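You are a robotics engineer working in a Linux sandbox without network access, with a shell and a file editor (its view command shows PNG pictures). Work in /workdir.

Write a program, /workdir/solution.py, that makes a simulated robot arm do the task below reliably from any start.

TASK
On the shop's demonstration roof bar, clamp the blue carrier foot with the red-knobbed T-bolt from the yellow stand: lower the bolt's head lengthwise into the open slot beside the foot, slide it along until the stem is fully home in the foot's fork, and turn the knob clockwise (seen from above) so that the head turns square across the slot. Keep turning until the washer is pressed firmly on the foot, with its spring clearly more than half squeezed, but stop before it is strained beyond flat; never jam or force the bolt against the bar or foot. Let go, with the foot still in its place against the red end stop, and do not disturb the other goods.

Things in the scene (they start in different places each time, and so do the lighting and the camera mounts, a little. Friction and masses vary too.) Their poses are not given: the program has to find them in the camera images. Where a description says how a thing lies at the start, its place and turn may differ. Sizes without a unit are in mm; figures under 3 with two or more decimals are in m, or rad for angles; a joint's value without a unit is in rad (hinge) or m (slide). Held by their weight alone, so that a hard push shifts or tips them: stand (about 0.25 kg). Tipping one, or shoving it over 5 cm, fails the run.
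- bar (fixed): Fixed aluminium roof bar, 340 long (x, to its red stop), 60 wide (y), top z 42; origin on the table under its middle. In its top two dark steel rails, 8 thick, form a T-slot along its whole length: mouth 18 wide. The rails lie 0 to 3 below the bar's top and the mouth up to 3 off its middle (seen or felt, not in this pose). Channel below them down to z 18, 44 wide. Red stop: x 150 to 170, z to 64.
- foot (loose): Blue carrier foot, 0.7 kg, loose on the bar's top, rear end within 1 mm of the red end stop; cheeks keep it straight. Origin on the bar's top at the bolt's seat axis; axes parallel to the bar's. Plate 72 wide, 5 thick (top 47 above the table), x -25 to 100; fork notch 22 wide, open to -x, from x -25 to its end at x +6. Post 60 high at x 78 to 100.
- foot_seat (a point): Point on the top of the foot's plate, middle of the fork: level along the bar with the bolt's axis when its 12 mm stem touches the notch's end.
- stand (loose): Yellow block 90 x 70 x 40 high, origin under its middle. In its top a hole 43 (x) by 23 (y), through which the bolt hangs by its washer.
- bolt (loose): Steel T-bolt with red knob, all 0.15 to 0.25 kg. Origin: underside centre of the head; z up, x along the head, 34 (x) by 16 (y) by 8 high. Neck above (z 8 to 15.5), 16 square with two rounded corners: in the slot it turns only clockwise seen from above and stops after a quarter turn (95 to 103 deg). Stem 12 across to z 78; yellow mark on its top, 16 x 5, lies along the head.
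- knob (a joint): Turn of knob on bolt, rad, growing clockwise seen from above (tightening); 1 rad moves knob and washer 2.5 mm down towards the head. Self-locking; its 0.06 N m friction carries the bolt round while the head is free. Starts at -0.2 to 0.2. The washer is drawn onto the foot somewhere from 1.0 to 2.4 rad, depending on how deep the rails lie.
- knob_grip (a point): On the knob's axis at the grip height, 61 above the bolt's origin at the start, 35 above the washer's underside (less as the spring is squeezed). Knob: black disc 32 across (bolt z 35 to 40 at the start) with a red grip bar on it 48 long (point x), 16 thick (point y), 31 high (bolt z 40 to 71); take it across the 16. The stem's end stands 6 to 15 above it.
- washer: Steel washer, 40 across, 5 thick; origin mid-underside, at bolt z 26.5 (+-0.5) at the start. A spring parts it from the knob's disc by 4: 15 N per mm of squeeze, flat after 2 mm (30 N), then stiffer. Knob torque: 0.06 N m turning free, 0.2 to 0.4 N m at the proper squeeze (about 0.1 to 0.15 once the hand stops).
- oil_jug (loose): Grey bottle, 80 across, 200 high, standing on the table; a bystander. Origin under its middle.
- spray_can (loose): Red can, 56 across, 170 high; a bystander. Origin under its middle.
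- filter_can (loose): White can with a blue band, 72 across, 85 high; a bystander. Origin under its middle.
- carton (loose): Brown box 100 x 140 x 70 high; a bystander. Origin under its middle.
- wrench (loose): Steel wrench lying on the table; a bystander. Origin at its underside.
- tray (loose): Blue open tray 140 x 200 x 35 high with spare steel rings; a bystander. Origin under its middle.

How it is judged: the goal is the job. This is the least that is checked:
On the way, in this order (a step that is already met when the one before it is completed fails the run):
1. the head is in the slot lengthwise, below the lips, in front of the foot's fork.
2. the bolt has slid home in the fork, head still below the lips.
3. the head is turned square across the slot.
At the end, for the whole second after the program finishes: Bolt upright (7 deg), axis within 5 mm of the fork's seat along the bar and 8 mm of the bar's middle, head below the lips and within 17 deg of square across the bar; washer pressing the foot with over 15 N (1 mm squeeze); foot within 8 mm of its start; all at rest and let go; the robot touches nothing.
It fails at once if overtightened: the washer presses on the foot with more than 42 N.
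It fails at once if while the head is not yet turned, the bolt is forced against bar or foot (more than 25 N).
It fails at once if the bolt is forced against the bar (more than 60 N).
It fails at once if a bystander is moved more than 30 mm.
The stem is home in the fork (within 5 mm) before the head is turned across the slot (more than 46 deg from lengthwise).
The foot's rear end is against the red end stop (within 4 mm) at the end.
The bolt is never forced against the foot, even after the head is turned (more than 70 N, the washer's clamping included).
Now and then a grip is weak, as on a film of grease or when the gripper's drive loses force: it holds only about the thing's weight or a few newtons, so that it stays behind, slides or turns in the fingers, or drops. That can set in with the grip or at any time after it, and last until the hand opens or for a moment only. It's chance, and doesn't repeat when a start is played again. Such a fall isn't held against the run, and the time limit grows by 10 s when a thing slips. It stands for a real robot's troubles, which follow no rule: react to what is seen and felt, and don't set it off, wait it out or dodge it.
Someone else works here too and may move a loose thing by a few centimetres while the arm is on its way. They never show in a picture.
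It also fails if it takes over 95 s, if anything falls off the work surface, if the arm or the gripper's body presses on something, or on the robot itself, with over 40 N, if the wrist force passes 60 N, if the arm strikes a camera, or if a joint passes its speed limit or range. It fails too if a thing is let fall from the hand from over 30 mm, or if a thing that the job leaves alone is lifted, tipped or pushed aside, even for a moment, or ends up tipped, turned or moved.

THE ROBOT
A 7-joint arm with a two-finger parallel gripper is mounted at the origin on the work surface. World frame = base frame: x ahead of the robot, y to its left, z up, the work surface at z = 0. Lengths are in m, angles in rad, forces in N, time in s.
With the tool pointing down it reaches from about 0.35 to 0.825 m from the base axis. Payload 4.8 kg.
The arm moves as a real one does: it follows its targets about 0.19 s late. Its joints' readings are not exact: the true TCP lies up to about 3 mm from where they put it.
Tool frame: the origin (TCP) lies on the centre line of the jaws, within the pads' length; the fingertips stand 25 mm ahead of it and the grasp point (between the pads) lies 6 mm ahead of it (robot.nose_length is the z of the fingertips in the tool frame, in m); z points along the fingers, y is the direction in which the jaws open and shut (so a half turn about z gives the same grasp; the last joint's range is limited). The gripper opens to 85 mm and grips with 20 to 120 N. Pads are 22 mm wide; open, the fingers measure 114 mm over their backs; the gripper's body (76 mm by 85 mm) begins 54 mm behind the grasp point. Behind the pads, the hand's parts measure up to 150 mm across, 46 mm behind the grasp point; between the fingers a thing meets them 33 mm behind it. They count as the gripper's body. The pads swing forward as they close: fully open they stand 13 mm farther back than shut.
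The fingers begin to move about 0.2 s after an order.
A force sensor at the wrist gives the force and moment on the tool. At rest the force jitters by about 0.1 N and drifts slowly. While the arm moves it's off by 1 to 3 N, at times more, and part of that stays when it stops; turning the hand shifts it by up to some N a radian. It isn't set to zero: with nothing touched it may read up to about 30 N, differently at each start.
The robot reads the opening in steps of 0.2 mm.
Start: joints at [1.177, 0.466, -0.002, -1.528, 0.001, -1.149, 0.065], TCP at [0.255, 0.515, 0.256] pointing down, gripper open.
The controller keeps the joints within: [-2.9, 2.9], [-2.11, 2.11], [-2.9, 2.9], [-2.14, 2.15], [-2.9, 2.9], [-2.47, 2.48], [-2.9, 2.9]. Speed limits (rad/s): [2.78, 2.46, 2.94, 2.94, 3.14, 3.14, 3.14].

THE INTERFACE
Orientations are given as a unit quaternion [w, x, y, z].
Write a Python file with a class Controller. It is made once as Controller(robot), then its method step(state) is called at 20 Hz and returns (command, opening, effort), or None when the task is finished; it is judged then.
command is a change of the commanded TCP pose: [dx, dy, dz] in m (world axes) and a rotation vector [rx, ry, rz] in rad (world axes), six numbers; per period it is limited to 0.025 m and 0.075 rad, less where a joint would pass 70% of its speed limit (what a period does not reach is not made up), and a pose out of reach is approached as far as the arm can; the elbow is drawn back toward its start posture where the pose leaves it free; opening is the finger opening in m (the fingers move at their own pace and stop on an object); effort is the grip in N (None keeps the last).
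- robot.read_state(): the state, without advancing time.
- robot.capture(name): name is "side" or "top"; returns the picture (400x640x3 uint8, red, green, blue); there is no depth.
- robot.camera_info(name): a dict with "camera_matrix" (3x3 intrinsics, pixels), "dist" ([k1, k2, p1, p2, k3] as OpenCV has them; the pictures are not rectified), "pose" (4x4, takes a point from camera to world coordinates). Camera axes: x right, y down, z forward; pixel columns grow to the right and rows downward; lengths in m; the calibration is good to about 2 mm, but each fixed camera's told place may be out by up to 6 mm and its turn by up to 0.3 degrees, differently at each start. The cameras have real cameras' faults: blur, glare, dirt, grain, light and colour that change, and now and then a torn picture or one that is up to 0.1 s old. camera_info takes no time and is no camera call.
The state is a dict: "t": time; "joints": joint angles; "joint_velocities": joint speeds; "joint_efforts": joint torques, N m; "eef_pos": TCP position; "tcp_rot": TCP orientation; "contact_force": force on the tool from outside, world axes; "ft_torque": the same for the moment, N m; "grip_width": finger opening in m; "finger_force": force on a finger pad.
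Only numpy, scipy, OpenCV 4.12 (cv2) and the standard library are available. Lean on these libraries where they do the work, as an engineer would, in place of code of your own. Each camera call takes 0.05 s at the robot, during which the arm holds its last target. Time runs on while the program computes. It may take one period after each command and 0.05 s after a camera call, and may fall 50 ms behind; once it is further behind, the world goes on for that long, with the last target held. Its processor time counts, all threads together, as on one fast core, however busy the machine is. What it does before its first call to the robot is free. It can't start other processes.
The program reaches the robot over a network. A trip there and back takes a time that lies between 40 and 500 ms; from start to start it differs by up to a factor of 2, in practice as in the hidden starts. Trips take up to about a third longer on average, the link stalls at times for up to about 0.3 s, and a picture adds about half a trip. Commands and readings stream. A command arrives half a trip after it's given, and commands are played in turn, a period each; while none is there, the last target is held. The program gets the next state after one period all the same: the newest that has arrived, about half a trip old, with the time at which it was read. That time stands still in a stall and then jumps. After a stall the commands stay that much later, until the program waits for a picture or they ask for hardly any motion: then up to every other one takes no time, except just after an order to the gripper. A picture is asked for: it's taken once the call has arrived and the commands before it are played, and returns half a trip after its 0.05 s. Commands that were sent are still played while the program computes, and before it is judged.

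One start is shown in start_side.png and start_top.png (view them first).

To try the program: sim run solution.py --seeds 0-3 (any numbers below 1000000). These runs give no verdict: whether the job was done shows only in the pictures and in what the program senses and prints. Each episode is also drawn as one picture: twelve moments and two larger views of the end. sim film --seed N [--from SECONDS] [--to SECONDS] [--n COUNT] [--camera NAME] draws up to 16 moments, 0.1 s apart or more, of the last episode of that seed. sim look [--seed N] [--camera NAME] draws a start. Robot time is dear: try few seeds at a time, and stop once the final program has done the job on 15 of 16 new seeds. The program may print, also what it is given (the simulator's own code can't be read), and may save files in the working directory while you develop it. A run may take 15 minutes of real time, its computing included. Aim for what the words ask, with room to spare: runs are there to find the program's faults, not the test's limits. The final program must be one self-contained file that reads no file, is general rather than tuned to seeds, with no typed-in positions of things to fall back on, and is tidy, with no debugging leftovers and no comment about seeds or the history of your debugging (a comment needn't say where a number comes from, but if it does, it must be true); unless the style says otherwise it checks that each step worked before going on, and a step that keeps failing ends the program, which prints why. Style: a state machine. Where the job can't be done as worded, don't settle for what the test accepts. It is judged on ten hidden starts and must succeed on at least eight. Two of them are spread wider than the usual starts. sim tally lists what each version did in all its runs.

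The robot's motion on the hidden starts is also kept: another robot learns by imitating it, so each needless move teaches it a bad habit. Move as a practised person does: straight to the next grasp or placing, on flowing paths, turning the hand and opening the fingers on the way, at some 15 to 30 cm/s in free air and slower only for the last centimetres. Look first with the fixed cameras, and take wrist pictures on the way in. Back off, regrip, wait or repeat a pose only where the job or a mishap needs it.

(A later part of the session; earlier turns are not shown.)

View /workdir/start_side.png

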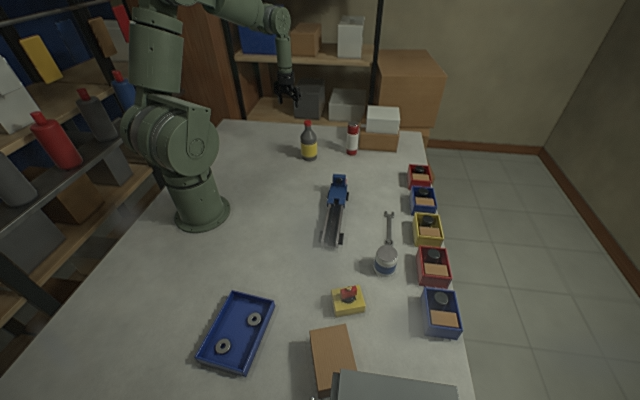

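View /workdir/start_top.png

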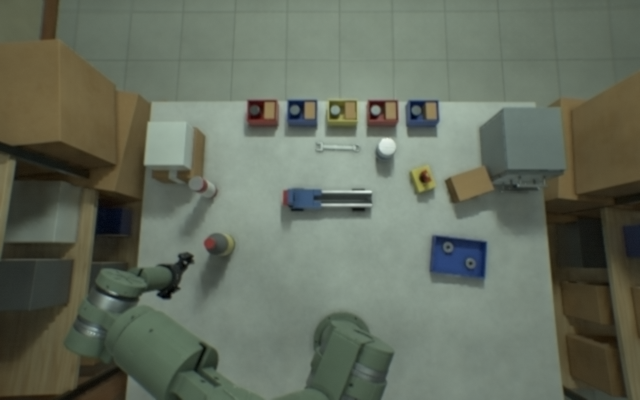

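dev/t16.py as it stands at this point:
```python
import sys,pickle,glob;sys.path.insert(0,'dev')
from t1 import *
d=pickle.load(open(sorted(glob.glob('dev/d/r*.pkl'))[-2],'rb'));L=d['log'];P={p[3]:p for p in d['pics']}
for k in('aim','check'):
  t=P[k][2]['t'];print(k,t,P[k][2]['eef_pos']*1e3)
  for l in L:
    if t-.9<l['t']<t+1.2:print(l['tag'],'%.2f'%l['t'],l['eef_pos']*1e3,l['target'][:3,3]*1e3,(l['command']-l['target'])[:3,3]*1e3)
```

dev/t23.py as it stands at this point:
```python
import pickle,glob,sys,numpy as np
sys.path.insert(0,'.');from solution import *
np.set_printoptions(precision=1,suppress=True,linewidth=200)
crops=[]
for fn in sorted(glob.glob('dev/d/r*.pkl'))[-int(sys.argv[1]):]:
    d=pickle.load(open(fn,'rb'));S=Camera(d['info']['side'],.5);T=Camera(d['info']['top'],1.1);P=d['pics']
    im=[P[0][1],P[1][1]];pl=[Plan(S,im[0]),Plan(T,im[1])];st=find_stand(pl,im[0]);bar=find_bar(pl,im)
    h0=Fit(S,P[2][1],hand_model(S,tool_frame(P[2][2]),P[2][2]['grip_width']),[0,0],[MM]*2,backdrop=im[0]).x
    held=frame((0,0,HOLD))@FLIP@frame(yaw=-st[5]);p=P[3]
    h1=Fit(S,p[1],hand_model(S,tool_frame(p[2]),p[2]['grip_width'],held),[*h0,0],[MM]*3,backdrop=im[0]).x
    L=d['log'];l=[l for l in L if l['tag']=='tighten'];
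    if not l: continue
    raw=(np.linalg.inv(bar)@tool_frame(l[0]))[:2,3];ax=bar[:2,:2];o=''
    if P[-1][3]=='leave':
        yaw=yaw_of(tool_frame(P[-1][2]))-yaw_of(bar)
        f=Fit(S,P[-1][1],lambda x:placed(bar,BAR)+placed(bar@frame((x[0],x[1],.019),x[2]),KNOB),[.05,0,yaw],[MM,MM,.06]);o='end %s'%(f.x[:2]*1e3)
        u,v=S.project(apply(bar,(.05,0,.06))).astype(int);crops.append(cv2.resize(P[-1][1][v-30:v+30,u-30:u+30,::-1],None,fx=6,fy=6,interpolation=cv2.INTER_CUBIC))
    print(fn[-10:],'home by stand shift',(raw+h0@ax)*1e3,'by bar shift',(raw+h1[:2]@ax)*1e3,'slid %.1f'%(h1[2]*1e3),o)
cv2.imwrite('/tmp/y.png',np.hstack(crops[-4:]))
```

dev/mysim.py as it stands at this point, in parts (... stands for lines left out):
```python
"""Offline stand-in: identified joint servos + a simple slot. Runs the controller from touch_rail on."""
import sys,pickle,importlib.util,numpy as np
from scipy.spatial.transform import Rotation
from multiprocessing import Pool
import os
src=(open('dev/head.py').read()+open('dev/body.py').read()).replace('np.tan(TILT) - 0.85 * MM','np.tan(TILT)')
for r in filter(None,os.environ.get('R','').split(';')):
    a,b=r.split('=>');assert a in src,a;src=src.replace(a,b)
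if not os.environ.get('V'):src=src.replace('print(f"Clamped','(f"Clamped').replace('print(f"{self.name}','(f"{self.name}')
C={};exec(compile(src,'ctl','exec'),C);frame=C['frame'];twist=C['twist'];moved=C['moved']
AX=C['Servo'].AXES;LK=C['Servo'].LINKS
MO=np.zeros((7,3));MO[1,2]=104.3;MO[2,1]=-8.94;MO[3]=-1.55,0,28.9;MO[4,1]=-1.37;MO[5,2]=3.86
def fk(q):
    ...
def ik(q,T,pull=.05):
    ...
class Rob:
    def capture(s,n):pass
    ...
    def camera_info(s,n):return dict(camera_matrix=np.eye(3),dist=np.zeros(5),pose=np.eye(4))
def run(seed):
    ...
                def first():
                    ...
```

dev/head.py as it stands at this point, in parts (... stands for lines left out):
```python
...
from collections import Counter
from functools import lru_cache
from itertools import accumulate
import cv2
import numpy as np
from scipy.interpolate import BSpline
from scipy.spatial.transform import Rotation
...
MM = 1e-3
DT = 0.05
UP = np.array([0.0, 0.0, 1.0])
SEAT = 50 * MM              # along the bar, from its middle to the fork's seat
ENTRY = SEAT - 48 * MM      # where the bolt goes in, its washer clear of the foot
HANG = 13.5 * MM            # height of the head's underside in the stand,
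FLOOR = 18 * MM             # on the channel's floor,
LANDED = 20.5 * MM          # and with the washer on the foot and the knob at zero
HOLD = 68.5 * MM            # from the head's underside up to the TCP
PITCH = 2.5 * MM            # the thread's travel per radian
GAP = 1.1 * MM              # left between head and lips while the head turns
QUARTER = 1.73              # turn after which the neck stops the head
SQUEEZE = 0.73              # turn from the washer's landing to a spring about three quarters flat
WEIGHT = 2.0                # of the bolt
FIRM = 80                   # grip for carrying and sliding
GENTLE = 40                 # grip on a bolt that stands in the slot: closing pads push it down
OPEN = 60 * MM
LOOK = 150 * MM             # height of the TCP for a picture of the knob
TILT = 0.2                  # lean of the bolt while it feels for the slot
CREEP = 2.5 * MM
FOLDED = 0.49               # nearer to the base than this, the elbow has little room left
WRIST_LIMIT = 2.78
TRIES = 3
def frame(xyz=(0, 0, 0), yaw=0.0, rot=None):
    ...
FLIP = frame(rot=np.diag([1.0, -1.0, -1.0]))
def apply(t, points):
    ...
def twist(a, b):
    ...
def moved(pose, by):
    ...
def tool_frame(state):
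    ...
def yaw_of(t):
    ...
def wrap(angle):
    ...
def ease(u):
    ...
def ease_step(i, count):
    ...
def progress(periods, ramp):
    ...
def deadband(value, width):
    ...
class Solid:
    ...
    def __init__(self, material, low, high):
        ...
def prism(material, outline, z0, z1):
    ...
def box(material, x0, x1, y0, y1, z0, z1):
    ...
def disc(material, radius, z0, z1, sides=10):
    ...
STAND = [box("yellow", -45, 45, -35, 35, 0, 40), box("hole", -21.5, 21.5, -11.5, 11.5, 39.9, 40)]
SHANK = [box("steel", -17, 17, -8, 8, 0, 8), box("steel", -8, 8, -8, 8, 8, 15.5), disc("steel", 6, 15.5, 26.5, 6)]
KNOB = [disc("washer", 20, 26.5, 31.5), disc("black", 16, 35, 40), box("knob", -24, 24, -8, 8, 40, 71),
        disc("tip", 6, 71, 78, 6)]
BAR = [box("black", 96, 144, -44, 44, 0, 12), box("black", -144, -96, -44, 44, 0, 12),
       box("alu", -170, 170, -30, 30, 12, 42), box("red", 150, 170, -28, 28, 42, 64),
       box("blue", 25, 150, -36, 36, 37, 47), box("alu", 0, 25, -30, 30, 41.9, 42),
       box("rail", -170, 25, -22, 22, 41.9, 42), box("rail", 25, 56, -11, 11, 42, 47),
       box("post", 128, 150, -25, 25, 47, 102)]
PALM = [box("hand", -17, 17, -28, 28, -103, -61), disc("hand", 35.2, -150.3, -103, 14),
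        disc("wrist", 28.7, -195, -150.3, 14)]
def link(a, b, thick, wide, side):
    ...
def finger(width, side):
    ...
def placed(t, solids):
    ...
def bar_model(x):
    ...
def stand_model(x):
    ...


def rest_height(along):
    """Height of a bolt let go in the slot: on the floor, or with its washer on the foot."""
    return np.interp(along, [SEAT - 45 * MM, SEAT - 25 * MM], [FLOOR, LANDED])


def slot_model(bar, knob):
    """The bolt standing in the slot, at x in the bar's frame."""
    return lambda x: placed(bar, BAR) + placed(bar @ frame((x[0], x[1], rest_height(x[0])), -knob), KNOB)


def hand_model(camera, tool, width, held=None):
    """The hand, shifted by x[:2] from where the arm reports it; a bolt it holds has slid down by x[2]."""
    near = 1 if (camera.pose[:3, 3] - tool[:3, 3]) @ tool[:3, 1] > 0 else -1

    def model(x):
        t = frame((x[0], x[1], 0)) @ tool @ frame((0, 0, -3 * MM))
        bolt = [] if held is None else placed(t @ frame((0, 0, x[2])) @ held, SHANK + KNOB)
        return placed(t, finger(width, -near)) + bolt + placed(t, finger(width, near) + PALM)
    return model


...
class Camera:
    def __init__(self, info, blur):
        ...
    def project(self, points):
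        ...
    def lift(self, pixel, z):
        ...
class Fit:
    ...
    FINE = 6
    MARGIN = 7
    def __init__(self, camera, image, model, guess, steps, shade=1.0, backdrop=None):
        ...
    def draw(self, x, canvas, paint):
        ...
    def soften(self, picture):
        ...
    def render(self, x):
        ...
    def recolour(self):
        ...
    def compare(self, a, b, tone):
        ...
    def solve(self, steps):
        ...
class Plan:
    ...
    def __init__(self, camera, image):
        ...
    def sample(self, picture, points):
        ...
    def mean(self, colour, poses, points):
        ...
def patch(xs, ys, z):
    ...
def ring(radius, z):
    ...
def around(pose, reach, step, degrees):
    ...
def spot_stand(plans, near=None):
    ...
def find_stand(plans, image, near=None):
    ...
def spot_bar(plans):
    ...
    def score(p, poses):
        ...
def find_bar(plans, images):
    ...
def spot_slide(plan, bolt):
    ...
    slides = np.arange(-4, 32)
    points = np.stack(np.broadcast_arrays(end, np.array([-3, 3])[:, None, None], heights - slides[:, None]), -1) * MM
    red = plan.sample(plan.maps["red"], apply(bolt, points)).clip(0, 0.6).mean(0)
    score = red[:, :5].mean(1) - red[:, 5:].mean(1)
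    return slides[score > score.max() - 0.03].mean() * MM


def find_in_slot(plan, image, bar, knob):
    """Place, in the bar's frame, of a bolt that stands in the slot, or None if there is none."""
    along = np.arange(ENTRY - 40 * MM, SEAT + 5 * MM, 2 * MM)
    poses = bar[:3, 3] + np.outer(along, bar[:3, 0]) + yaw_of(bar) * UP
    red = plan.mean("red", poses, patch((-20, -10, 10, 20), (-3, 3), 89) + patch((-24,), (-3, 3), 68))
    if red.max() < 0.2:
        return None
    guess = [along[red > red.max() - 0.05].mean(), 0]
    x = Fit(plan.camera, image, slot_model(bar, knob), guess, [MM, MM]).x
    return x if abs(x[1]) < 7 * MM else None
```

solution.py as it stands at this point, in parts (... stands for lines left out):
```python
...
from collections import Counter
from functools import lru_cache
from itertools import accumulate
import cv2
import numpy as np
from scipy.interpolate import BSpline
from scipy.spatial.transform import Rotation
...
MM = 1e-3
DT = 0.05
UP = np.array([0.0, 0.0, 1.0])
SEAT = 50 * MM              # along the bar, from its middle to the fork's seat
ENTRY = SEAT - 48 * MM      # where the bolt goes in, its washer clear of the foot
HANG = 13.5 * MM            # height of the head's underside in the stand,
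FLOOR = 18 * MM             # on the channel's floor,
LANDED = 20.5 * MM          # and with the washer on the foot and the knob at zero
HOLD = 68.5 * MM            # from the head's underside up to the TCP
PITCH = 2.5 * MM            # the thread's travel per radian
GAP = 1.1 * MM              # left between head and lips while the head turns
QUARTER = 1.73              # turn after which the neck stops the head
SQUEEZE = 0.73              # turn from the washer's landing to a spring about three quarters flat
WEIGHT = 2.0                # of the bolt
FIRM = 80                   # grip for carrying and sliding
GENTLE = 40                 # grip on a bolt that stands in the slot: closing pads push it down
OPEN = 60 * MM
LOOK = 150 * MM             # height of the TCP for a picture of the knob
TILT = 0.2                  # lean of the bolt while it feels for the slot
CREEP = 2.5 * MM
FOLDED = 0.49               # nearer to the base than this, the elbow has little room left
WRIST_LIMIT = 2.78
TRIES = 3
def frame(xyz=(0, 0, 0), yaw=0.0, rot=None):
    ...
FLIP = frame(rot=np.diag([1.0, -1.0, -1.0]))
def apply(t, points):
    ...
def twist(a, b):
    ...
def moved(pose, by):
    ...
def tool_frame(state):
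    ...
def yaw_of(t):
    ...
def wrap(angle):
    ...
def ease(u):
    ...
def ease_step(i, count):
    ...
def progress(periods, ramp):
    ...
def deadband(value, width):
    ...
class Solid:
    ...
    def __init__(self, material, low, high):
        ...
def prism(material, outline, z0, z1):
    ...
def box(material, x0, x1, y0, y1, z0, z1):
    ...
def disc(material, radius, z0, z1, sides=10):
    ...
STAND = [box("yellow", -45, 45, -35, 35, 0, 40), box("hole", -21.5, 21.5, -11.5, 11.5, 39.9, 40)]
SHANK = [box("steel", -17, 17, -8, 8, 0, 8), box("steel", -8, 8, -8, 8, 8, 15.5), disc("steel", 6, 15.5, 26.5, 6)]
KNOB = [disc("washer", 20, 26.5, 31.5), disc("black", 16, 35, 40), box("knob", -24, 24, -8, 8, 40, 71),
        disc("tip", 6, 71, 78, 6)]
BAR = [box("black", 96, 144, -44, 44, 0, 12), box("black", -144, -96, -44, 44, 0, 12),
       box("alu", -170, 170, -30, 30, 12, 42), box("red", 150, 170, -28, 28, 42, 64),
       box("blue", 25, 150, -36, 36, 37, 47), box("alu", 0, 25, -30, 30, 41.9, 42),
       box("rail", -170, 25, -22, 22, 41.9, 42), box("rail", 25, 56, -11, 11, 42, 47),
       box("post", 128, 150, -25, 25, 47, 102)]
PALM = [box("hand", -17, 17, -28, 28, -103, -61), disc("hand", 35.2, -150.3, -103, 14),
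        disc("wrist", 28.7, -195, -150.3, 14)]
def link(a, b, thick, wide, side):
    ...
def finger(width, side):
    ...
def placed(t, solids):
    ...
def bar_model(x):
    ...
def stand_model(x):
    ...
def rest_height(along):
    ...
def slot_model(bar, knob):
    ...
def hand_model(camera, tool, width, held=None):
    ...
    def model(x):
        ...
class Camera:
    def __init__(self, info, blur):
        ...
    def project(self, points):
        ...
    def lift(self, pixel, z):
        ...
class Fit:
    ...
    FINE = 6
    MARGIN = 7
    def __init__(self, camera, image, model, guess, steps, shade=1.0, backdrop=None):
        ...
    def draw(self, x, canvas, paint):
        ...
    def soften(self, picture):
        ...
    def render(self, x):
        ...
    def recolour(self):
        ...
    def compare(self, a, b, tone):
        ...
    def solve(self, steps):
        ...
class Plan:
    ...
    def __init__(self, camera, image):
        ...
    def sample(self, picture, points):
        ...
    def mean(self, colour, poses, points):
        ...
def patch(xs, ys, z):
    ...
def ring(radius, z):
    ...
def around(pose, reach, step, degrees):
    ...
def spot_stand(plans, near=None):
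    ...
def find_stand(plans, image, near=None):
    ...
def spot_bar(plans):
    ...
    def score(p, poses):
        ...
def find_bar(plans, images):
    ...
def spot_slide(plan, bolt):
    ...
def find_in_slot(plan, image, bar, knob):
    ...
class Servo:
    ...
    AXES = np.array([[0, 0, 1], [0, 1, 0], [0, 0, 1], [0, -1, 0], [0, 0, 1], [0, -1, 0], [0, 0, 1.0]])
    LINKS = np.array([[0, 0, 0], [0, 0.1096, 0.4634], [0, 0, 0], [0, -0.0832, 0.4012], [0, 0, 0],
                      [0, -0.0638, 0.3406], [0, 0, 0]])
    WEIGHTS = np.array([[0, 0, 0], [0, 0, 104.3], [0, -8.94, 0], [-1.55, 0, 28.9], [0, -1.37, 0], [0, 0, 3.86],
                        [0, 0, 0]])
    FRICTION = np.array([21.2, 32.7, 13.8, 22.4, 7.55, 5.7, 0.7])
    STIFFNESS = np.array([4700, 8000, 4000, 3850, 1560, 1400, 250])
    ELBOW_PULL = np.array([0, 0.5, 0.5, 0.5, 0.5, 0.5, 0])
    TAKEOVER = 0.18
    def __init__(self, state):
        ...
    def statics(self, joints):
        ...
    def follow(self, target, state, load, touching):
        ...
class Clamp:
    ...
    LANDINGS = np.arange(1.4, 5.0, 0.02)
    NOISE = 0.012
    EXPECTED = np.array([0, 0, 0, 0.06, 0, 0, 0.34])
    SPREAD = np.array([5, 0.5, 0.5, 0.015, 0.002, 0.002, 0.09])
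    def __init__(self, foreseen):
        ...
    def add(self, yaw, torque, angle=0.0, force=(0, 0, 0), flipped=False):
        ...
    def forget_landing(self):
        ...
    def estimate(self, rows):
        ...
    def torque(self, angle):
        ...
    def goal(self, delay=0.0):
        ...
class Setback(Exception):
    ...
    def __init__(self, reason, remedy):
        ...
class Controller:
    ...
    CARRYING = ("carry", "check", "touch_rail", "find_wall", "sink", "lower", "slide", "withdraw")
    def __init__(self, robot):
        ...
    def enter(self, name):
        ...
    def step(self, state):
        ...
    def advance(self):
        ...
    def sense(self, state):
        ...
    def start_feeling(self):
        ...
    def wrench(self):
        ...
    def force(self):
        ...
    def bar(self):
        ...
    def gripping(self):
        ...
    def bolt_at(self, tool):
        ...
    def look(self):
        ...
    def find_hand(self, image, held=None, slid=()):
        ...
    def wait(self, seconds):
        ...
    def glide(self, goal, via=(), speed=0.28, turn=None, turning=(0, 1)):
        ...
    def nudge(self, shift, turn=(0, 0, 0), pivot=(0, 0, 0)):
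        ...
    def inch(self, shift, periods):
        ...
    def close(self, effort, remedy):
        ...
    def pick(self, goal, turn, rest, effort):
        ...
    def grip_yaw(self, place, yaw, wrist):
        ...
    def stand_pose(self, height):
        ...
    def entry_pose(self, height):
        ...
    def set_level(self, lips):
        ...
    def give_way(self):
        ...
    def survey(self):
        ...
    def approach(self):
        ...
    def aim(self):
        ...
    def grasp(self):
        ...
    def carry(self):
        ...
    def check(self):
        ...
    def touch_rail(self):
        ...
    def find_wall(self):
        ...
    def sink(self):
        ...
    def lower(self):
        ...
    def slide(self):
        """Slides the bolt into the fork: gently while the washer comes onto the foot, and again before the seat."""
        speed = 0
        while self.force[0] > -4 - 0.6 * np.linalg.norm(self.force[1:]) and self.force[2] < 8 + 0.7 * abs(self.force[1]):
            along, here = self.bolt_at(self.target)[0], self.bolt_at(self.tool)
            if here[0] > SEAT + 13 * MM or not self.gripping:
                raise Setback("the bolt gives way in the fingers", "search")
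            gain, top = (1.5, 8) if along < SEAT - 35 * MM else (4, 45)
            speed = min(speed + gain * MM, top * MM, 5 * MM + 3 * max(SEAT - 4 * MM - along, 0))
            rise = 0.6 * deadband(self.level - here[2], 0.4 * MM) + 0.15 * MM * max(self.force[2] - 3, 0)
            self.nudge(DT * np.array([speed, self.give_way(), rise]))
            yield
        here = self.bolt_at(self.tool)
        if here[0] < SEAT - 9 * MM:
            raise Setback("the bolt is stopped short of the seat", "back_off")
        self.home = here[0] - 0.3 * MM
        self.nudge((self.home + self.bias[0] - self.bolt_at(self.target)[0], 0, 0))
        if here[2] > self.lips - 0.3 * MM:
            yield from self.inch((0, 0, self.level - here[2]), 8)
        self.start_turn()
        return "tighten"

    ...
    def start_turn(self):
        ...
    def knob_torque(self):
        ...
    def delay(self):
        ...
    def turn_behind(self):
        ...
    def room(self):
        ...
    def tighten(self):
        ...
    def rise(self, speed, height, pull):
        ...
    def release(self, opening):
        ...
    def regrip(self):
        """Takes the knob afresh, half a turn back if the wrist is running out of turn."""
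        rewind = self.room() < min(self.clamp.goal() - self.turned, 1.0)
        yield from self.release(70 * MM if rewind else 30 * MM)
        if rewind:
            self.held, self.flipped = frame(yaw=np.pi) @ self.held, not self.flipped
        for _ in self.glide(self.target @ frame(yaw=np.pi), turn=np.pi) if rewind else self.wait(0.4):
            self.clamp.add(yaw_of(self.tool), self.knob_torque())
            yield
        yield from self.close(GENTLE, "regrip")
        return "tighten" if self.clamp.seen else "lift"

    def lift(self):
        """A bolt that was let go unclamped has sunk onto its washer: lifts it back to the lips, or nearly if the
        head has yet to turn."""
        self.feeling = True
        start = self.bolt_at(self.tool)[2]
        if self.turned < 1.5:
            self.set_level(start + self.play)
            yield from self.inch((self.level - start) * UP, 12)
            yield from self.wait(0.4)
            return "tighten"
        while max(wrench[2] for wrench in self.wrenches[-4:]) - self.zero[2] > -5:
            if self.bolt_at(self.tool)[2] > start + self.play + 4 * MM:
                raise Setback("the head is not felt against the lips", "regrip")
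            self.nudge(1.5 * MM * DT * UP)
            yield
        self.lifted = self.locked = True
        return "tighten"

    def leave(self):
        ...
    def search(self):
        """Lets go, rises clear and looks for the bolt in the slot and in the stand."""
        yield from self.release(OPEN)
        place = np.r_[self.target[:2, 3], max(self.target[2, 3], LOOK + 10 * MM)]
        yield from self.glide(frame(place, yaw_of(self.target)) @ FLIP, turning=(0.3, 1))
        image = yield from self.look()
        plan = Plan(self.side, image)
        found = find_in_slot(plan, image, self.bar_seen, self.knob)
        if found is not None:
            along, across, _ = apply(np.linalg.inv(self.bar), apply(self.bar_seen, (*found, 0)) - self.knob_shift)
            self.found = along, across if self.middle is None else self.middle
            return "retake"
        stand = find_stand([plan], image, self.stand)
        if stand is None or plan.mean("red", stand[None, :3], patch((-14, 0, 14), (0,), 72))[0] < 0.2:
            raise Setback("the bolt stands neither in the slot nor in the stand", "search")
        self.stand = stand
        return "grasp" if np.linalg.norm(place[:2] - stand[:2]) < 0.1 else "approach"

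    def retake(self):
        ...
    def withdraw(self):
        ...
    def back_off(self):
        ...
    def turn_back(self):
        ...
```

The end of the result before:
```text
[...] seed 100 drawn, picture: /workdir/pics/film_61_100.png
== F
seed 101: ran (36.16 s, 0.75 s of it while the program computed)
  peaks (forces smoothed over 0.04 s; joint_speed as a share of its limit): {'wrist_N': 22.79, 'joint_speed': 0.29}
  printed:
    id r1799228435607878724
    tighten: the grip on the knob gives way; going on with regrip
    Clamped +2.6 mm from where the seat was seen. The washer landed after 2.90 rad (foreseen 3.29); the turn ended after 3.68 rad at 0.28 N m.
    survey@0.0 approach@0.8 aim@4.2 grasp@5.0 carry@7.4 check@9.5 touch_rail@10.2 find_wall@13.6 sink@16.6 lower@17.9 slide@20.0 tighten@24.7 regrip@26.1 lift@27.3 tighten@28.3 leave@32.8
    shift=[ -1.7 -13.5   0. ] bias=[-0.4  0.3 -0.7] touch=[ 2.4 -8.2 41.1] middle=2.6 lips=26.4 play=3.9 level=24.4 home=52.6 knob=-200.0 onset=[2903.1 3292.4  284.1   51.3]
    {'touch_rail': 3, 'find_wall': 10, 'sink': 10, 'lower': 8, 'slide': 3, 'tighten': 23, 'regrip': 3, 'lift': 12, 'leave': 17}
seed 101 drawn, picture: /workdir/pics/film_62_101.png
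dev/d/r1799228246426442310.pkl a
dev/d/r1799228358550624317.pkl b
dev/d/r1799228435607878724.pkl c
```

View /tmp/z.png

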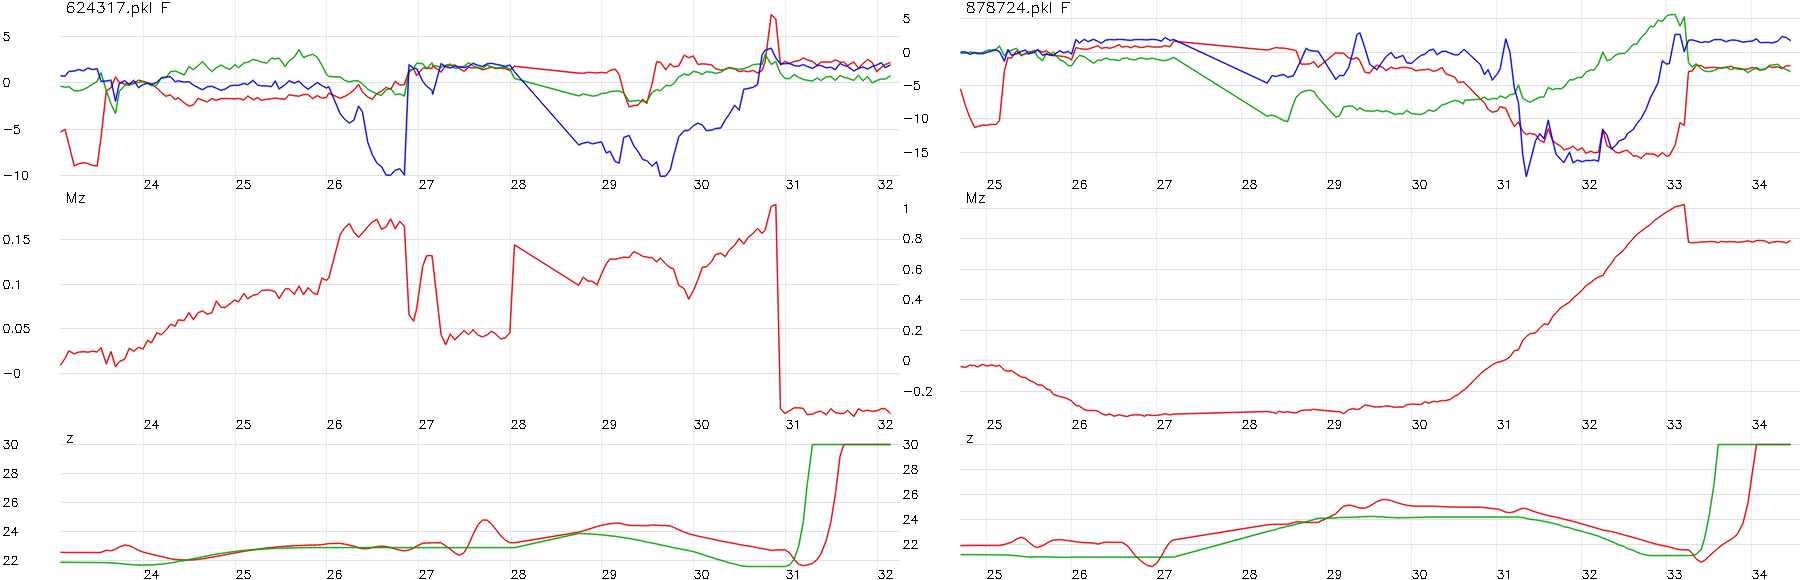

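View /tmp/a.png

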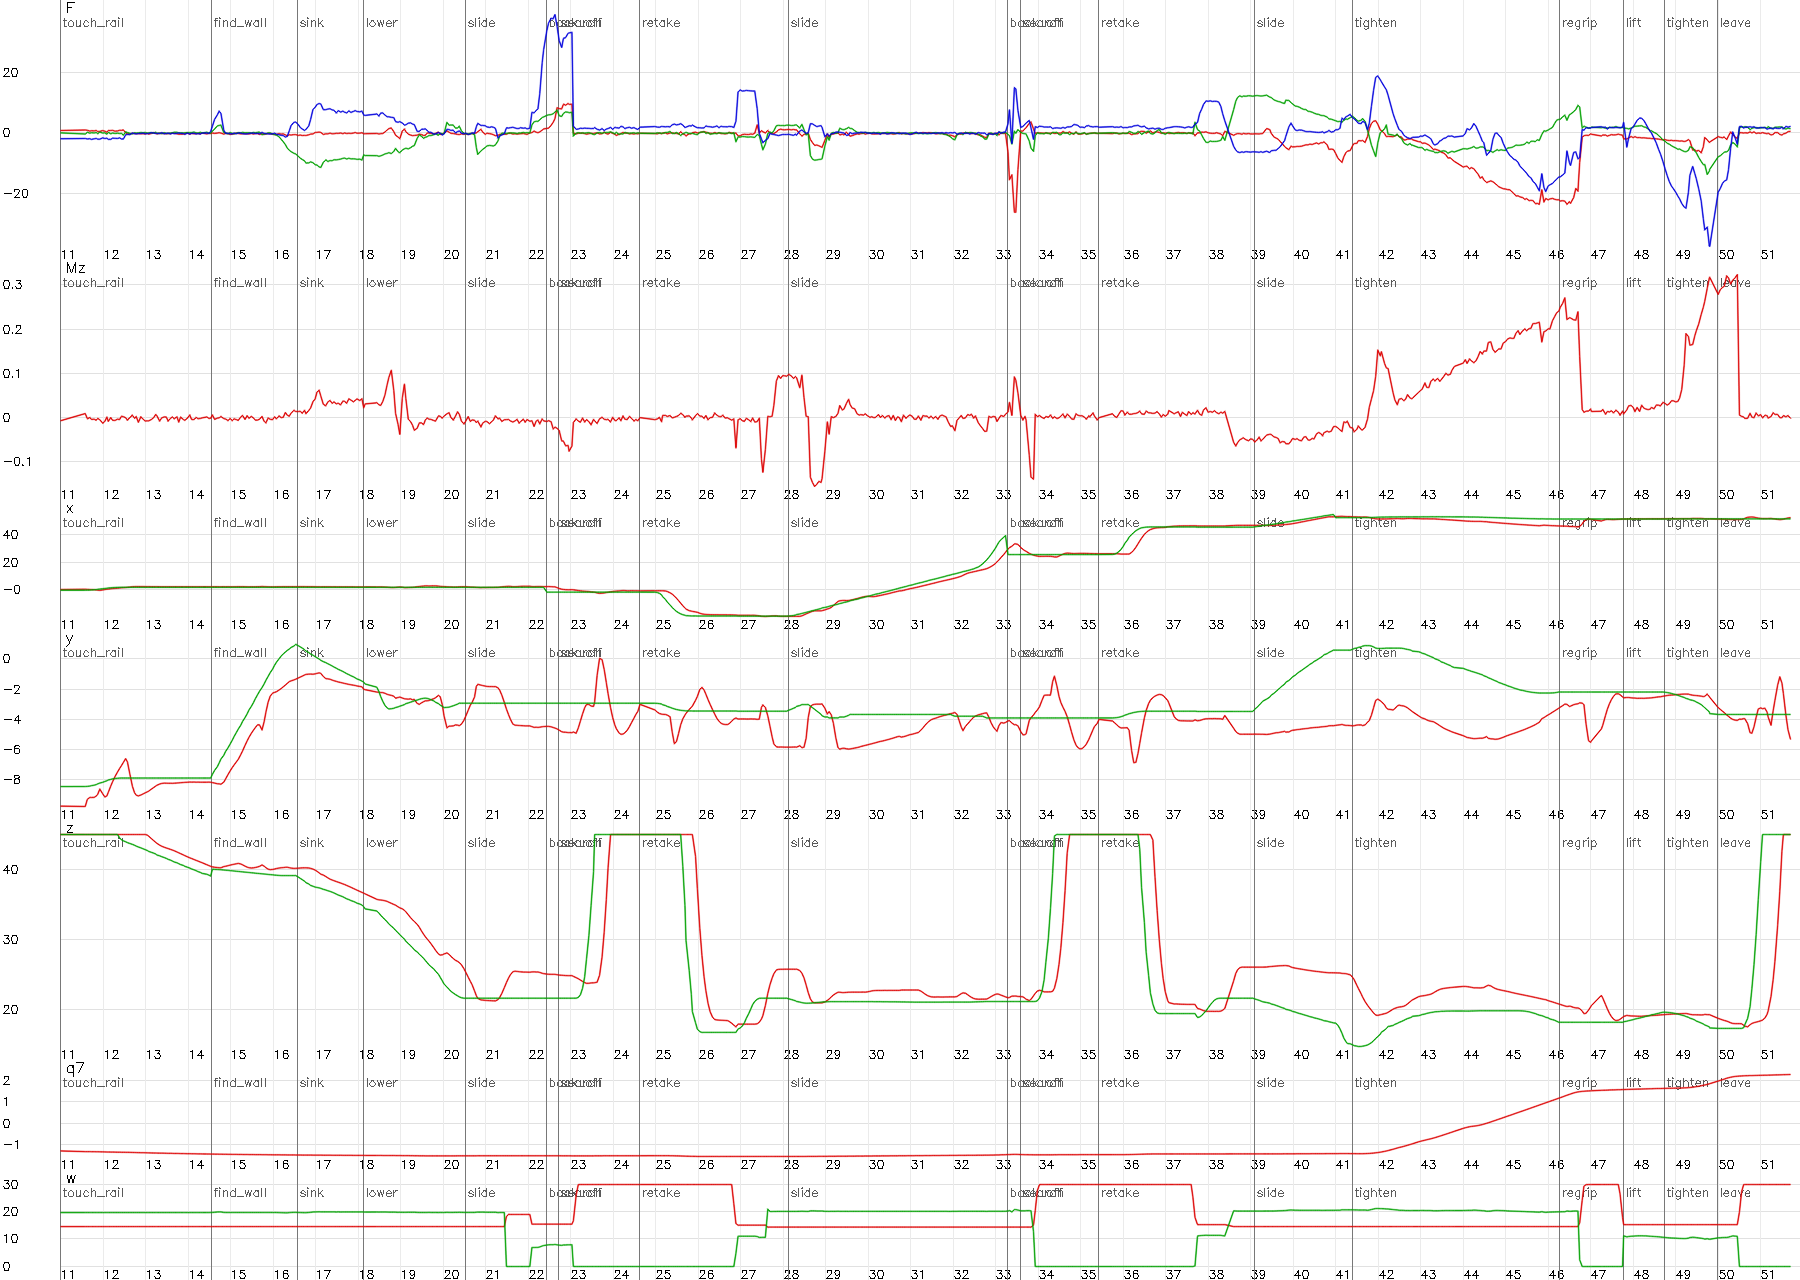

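```bash
cd /workdir; export OMP_NUM_THREADS=1; cat > dev/t24.py <<'E'
import pickle,glob,sys,numpy as np
sys.path.insert(0,'.');from solution import *
np.set_printoptions(precision=2,suppress=True,linewidth=220);c=[]
for fn in sorted(glob.glob('dev/d/r*.pkl'))[-14:]:
  d=pickle.load(open(fn,'rb'));S=Camera(d['info']['side'],.5);bar=d['bar']
  for p in d['pics']:
    if p[3]=='search':
        x=find_in_slot(Plan(S,p[1]),p[1],bar,d['dbg']['knob']);print(fn[-10:],None if x is None else x*1e3)
        if x is None:continue
        along = np.arange(-40,56,6)*MM;poses = bar[:3, 3] + np.outer(along, bar[:3, 0]) + yaw_of(bar) * UP
        print('   ',Plan(S,p[1]).mean("red", poses, patch((-20, -10, 10, 20), (-3, 3), 89) + patch((-24,), (-3, 3), 68)))
        u,v=S.project(apply(bar,(.02,0,.08))).astype(int);im=cv2.resize(p[1][v-35:v+30,u-22:u+22,::-1],None,fx=7,fy=7,interpolation=cv2.INTER_CUBIC)
        for t,s in slot_model(bar,d['dbg']['knob'])(x)[-2:-1]:
            q=(S.project(apply(t,s.points))-(u-22,v-35)+.5)*7;cv2.polylines(im,[cv2.convexHull(q.astype('i4'))],True,(0,255,0))
        c.append(im)
cv2.imwrite('/tmp/y.png',np.hstack(c))
E
python3 dev/t24.py
```

View /tmp/y.png

```text
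440039.pkl None
318201.pkl [11.85  2.92]
    [ 0.22  0.26  0.32  0.37  0.42  0.43  0.42  0.47  0.48  0.44  0.32  0.16  0.07  0.01 -0.03 -0.09]
318201.pkl [22.02  4.1 ]
    [0.1  0.15 0.2  0.25 0.29 0.35 0.39 0.42 0.45 0.48 0.49 0.5  0.43 0.31 0.2  0.11]
779634.pkl [40.85 -5.33]
    [0.3  0.33 0.36 0.4  0.41 0.42 0.46 0.49 0.53 0.53 0.53 0.52 0.51 0.51 0.49 0.46]
553341.pkl [12.74  2.54]
    [ 0.19  0.23  0.29  0.35  0.39  0.4   0.38  0.42  0.44  0.42  0.31  0.15  0.05 -0.   -0.04 -0.1 ]
442310.pkl [-16.37  -4.22]
    [ 0.51  0.53  0.53  0.53  0.55  0.55  0.51  0.46  0.4   0.34  0.25  0.11  0.   -0.07 -0.14 -0.2 ]
442310.pkl [48.48 -2.88]
    [0.24 0.28 0.31 0.35 0.36 0.38 0.43 0.47 0.52 0.52 0.52 0.53 0.55 0.55 0.52 0.48]
```

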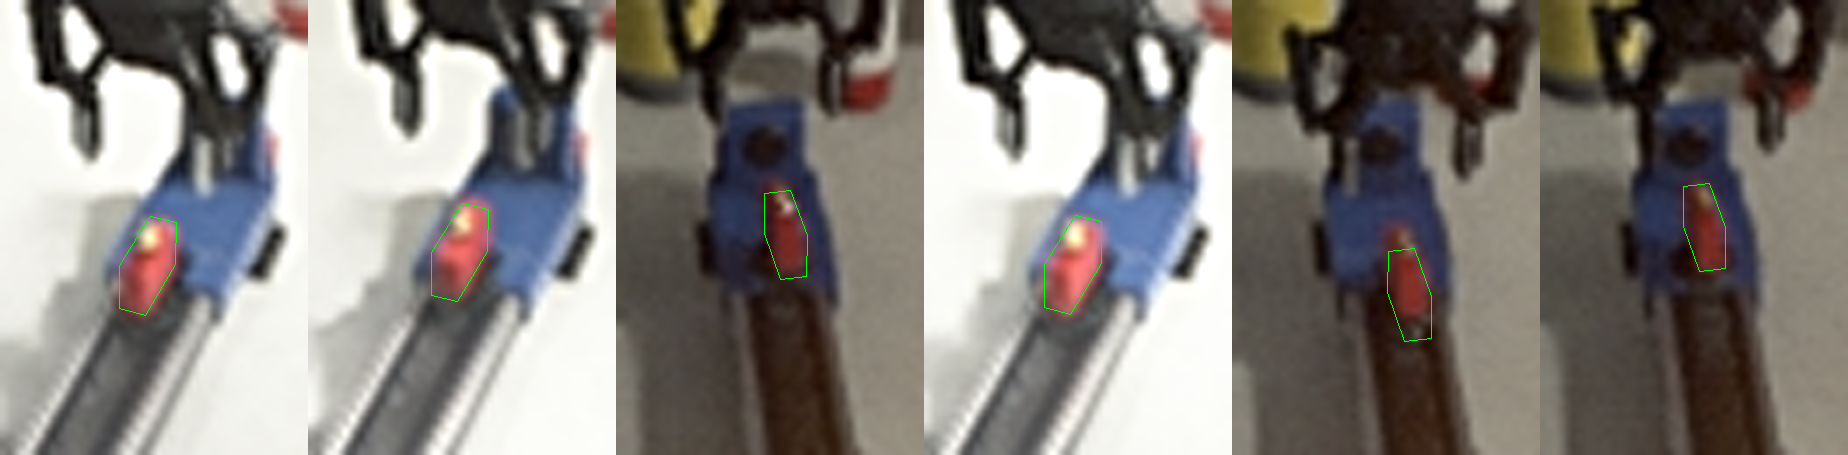

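```bash
cd /workdir; export OMP_NUM_THREADS=1; python3 - <<'E'
s=open('dev/head.py').read()
def rep(a,b):
    global s
    assert a in s,a
    s=s.replace(a,b)
def between(a,b,new):
    global s
    i=s.index(a);j=s.index(b,i) if b else len(s)
    s=s[:i]+new+s[j:]
between("def slot_model(","def hand_model(","")
between("def find_in_slot(",None,'''def find_in_slot(camera, image, bar):
    """Place of the knob of a bolt that stands in the slot, from its red outline, or None if there is none."""
    lane = np.zeros(image.shape[:2], np.uint8)
    corners = camera.project(apply(bar, box("", -70, 80, -16, 16, 52, 96).points))
    cv2.fillConvexPoly(lane, cv2.convexHull(np.rint(corners).astype(np.int32)), 1)
    r, g, b = cv2.split(cv2.GaussianBlur(image.astype(np.float32), (0, 0), 0.7))
    red = (r - np.maximum(g, b)) * lane
    mask = (red > 0.45 * red.max()) & (red > 0.2 * r)
    outlines, _ = cv2.findContours(mask.astype(np.uint8), cv2.RETR_EXTERNAL, cv2.CHAIN_APPROX_SIMPLE)
    if red.max() < 35 or not outlines:
        return None
    blob = cv2.moments(cv2.convexHull(max(outlines, key=cv2.contourArea)))
    if blob["m00"] < 20:
        return None
    place = camera.lift((blob["m10"] / blob["m00"], blob["m01"] / blob["m00"]), FLOOR + 56.5 * MM)
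    return place if abs((place - bar[:3, 3]) @ bar[:3, 1]) < 8 * MM else None


''')
open('dev/head.py','w').write(s)
s=open('dev/body.py').read()
rep("""        plan = Plan(self.side, image)
        found = find_in_slot(plan, image, self.bar_seen, self.knob)""","""        found = find_in_slot(self.side, image, self.bar_seen)""")
rep("apply(self.bar_seen, (*found, 0)) - self.knob_shift","found - self.knob_shift")
rep("        stand = find_stand([plan]","        plan = Plan(self.side, image)\n        stand = find_stand([plan]")
rep("min(self.clamp.goal() - self.turned, 1.0)","np.clip(self.clamp.goal() - self.turned, 0.3, 1.0)")
rep("- self.zero[2] > -5:","- self.zero[2] > -8:")
rep("""        if here[2] > self.lips - 0.3 * MM:
            yield from self.inch((0, 0, self.level - here[2]), 8)
""","""        while (height := self.bolt_at(self.tool)[2]) > self.lips - 0.3 * MM:
            self.nudge((0, DT * self.give_way(), DT * (self.level - height)))
            yield
""")
open('dev/body.py','w').write(s)
E
sh dev/mk; cat > dev/t24.py <<'E'
import pickle,glob,sys,numpy as np
sys.path.insert(0,'.');from solution import *
np.set_printoptions(precision=1,suppress=True,linewidth=220);c=[]
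for fn in sorted(glob.glob('dev/d/r*.pkl'))[-22:]:
  d=pickle.load(open(fn,'rb'));S=Camera(d['info']['side'],.5);bar=d['bar'];P=d['pics'];o=[]
  h0=np.r_[Fit(S,P[2][1],hand_model(S,tool_frame(P[2][2]),P[2][2]['grip_width']),[0,0],[MM]*2,backdrop=P[0][1]).x,0]
  for p in P:
    if p[3] in('search','leave','aim'):
        x=find_in_slot(S,p[1],bar);o.append((p[3],None if x is None else apply(np.linalg.inv(frame(-d['dbg']['shift'])@bar),x-h0)[:2]*1e3))
  print(fn[-10:],*o,'home %.1f middle %.1f'%(d['dbg'].get('home',0)*1e3,d['dbg']['middle']*1e3))
E
python3 dev/t24.py
```

```text
Traceback (most recent call last):
  File "/workdir/dev/t24.py", line 9, in <module>
    x=find_in_slot(S,p[1],bar);o.append((p[3],None if x is None else apply(np.linalg.inv(frame(-d['dbg']['shift'])@bar),x-h0)[:2]*1e3))
                                                                                               ^^^^^^^^^^^^^^^^^^
TypeError: bad operand type for unary -: 'list'
```

```bash
cd /workdir; export OMP_NUM_THREADS=1; sed -i 's/\[-22:\]/[-20:]/' dev/t24.py; python3 dev/t24.py
```

```text
253208.pkl ('aim', None) home 50.8 middle -2.8
806077.pkl ('aim', None) home 53.2 middle -0.4
913848.pkl ('aim', None) home 54.2 middle 2.8
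042046.pkl ('aim', None) home 50.2 middle -1.7
015743.pkl ('aim', None) ('leave', array([55.3, -4.3])) home 55.0 middle -2.8
385919.pkl ('aim', None) ('leave', array([60.1,  1.1])) home 56.1 middle 0.1
272115.pkl ('aim', None) ('leave', array([49.2,  0.8])) home 56.1 middle -0.7
892716.pkl ('aim', None) ('leave', array([59.8,  0.9])) home 53.9 middle 2.1
440039.pkl ('aim', None) ('search', None) ('leave', array([52.6, -0.7])) home 48.4 middle -3.5
005636.pkl ('aim', None) ('leave', None) home 53.3 middle 2.0
677940.pkl ('aim', None) ('leave', array([40.2, -6.1])) home 49.7 middle -3.8
318201.pkl ('aim', None) ('search', array([ 4.6, -1.8])) ('search', array([21.7,  1.2])) home 0.0 middle -0.3
394174.pkl ('aim', None) ('leave', array([56.3,  1.2])) home 48.2 middle -2.3
779634.pkl ('aim', None) ('search', array([39.9, -6.5])) ('leave', array([45.8, -3.7])) home 46.8 middle -3.7
553341.pkl ('aim', None) ('search', array([ 4.1, -2.3])) ('leave', array([57.8,  0.2])) home 56.0 middle -0.2
726600.pkl ('aim', None) ('leave', array([50.7, -0.8])) home 48.5 middle -2.4
412111.pkl ('aim', None) ('leave', None) home 52.9 middle 2.6
442310.pkl ('aim', None) ('search', array([-7.1, -4.4])) ('search', array([38.9, -4.6])) ('leave', array([47.7, -4.1])) home 53.1 middle -3.4
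624317.pkl ('aim', None) ('leave', array([50.5, -0.7])) home 48.2 middle -2.3
878724.pkl ('aim', None) ('leave', array([48.2,  2.7])) home 52.6 middle 2.6
```

```bash
cd /workdir; export OMP_NUM_THREADS=1; python3 - <<'E'
s=open('dev/head.py').read()
def rep(a,b):
    global s
    assert a in s,a
    s=s.replace(a,b)
rep('''def find_in_slot(camera, image, bar):
    """Place of the knob of a bolt that stands in the slot, from its red outline, or None if there is none."""''','''def find_in_slot(camera, image, bar, knob):
    """Place of a bolt that stands lengthwise in the slot, or None if no knob's red is seen there."""''')
rep('''FLOOR + 56.5 * MM)
    return place if abs((place - bar[:3, 3]) @ bar[:3, 1]) < 8 * MM else None
''','''FLOOR + 52 * MM)
    x = Fit(camera, image, slot_model(bar, knob), apply(np.linalg.inv(bar), place)[:2], [MM, MM]).x
    return apply(bar, (*x, 0)) if abs(x[1]) < 8 * MM else None
''')
rep("def hand_model(",'''def slot_model(bar, knob):
    """The bolt standing in the slot, at x in the bar's frame."""
    return lambda x: placed(bar, BAR) + placed(bar @ frame((x[0], x[1], rest_height(x[0])), -knob), KNOB)


def hand_model(''')
rep("red.max() < 35","red.max() < 25")
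open('dev/head.py','w').write(s)
s=open('dev/body.py').read();rep("image, self.bar_seen)","image, self.bar_seen, self.knob)");open('dev/body.py','w').write(s)
E
sh dev/mk; sed -i "s/find_in_slot(S,p\[1\],bar)/find_in_slot(S,p[1],bar,d['dbg']['knob'] if p[3]=='search' else yaw_of(bar)-yaw_of(tool_frame(p[2])))/" dev/t24.py; python3 dev/t24.py
```

```text
253208.pkl ('aim', None) home 50.8 middle -2.8
806077.pkl ('aim', None) home 53.2 middle -0.4
913848.pkl ('aim', None) home 54.2 middle 2.8
042046.pkl ('aim', None) home 50.2 middle -1.7
015743.pkl ('aim', None) ('leave', array([62.1, -4.1])) home 55.0 middle -2.8
385919.pkl ('aim', None) ('leave', array([59.2,  2. ])) home 56.1 middle 0.1
272115.pkl ('aim', None) ('leave', array([56. ,  1.9])) home 56.1 middle -0.7
892716.pkl ('aim', None) ('leave', array([52.1,  0.7])) home 53.9 middle 2.1
440039.pkl ('aim', None) ('search', None) ('leave', array([57.3,  1. ])) home 48.4 middle -3.5
005636.pkl ('aim', None) ('leave', None) home 53.3 middle 2.0
677940.pkl ('aim', None) ('leave', array([55.2, -5.7])) home 49.7 middle -3.8
318201.pkl ('aim', None) ('search', array([8.1, 0.6])) ('search', array([17.7,  1.8])) home 0.0 middle -0.3
394174.pkl ('aim', None) ('leave', array([54.2,  1.4])) home 48.2 middle -2.3
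779634.pkl ('aim', None) ('search', array([45.4, -5.5])) ('leave', array([52.2, -3.8])) home 46.8 middle -3.7
553341.pkl ('aim', None) ('search', array([8.9, 0.4])) ('leave', array([57.7,  3. ])) home 56.0 middle -0.2
726600.pkl ('aim', None) ('leave', array([56.5,  2.2])) home 48.5 middle -2.4
412111.pkl ('aim', None) ('leave', None) home 52.9 middle 2.6
442310.pkl ('aim', None) ('search', array([ 5.2, -4.7])) ('search', array([46.7, -3.4])) ('leave', array([52.7, -3.2])) home 53.1 middle -3.4
624317.pkl ('aim', None) ('leave', array([56.6,  2.3])) home 48.2 middle -2.3
878724.pkl ('aim', None) ('leave', array([50.6,  3.6])) home 52.6 middle 2.6
```

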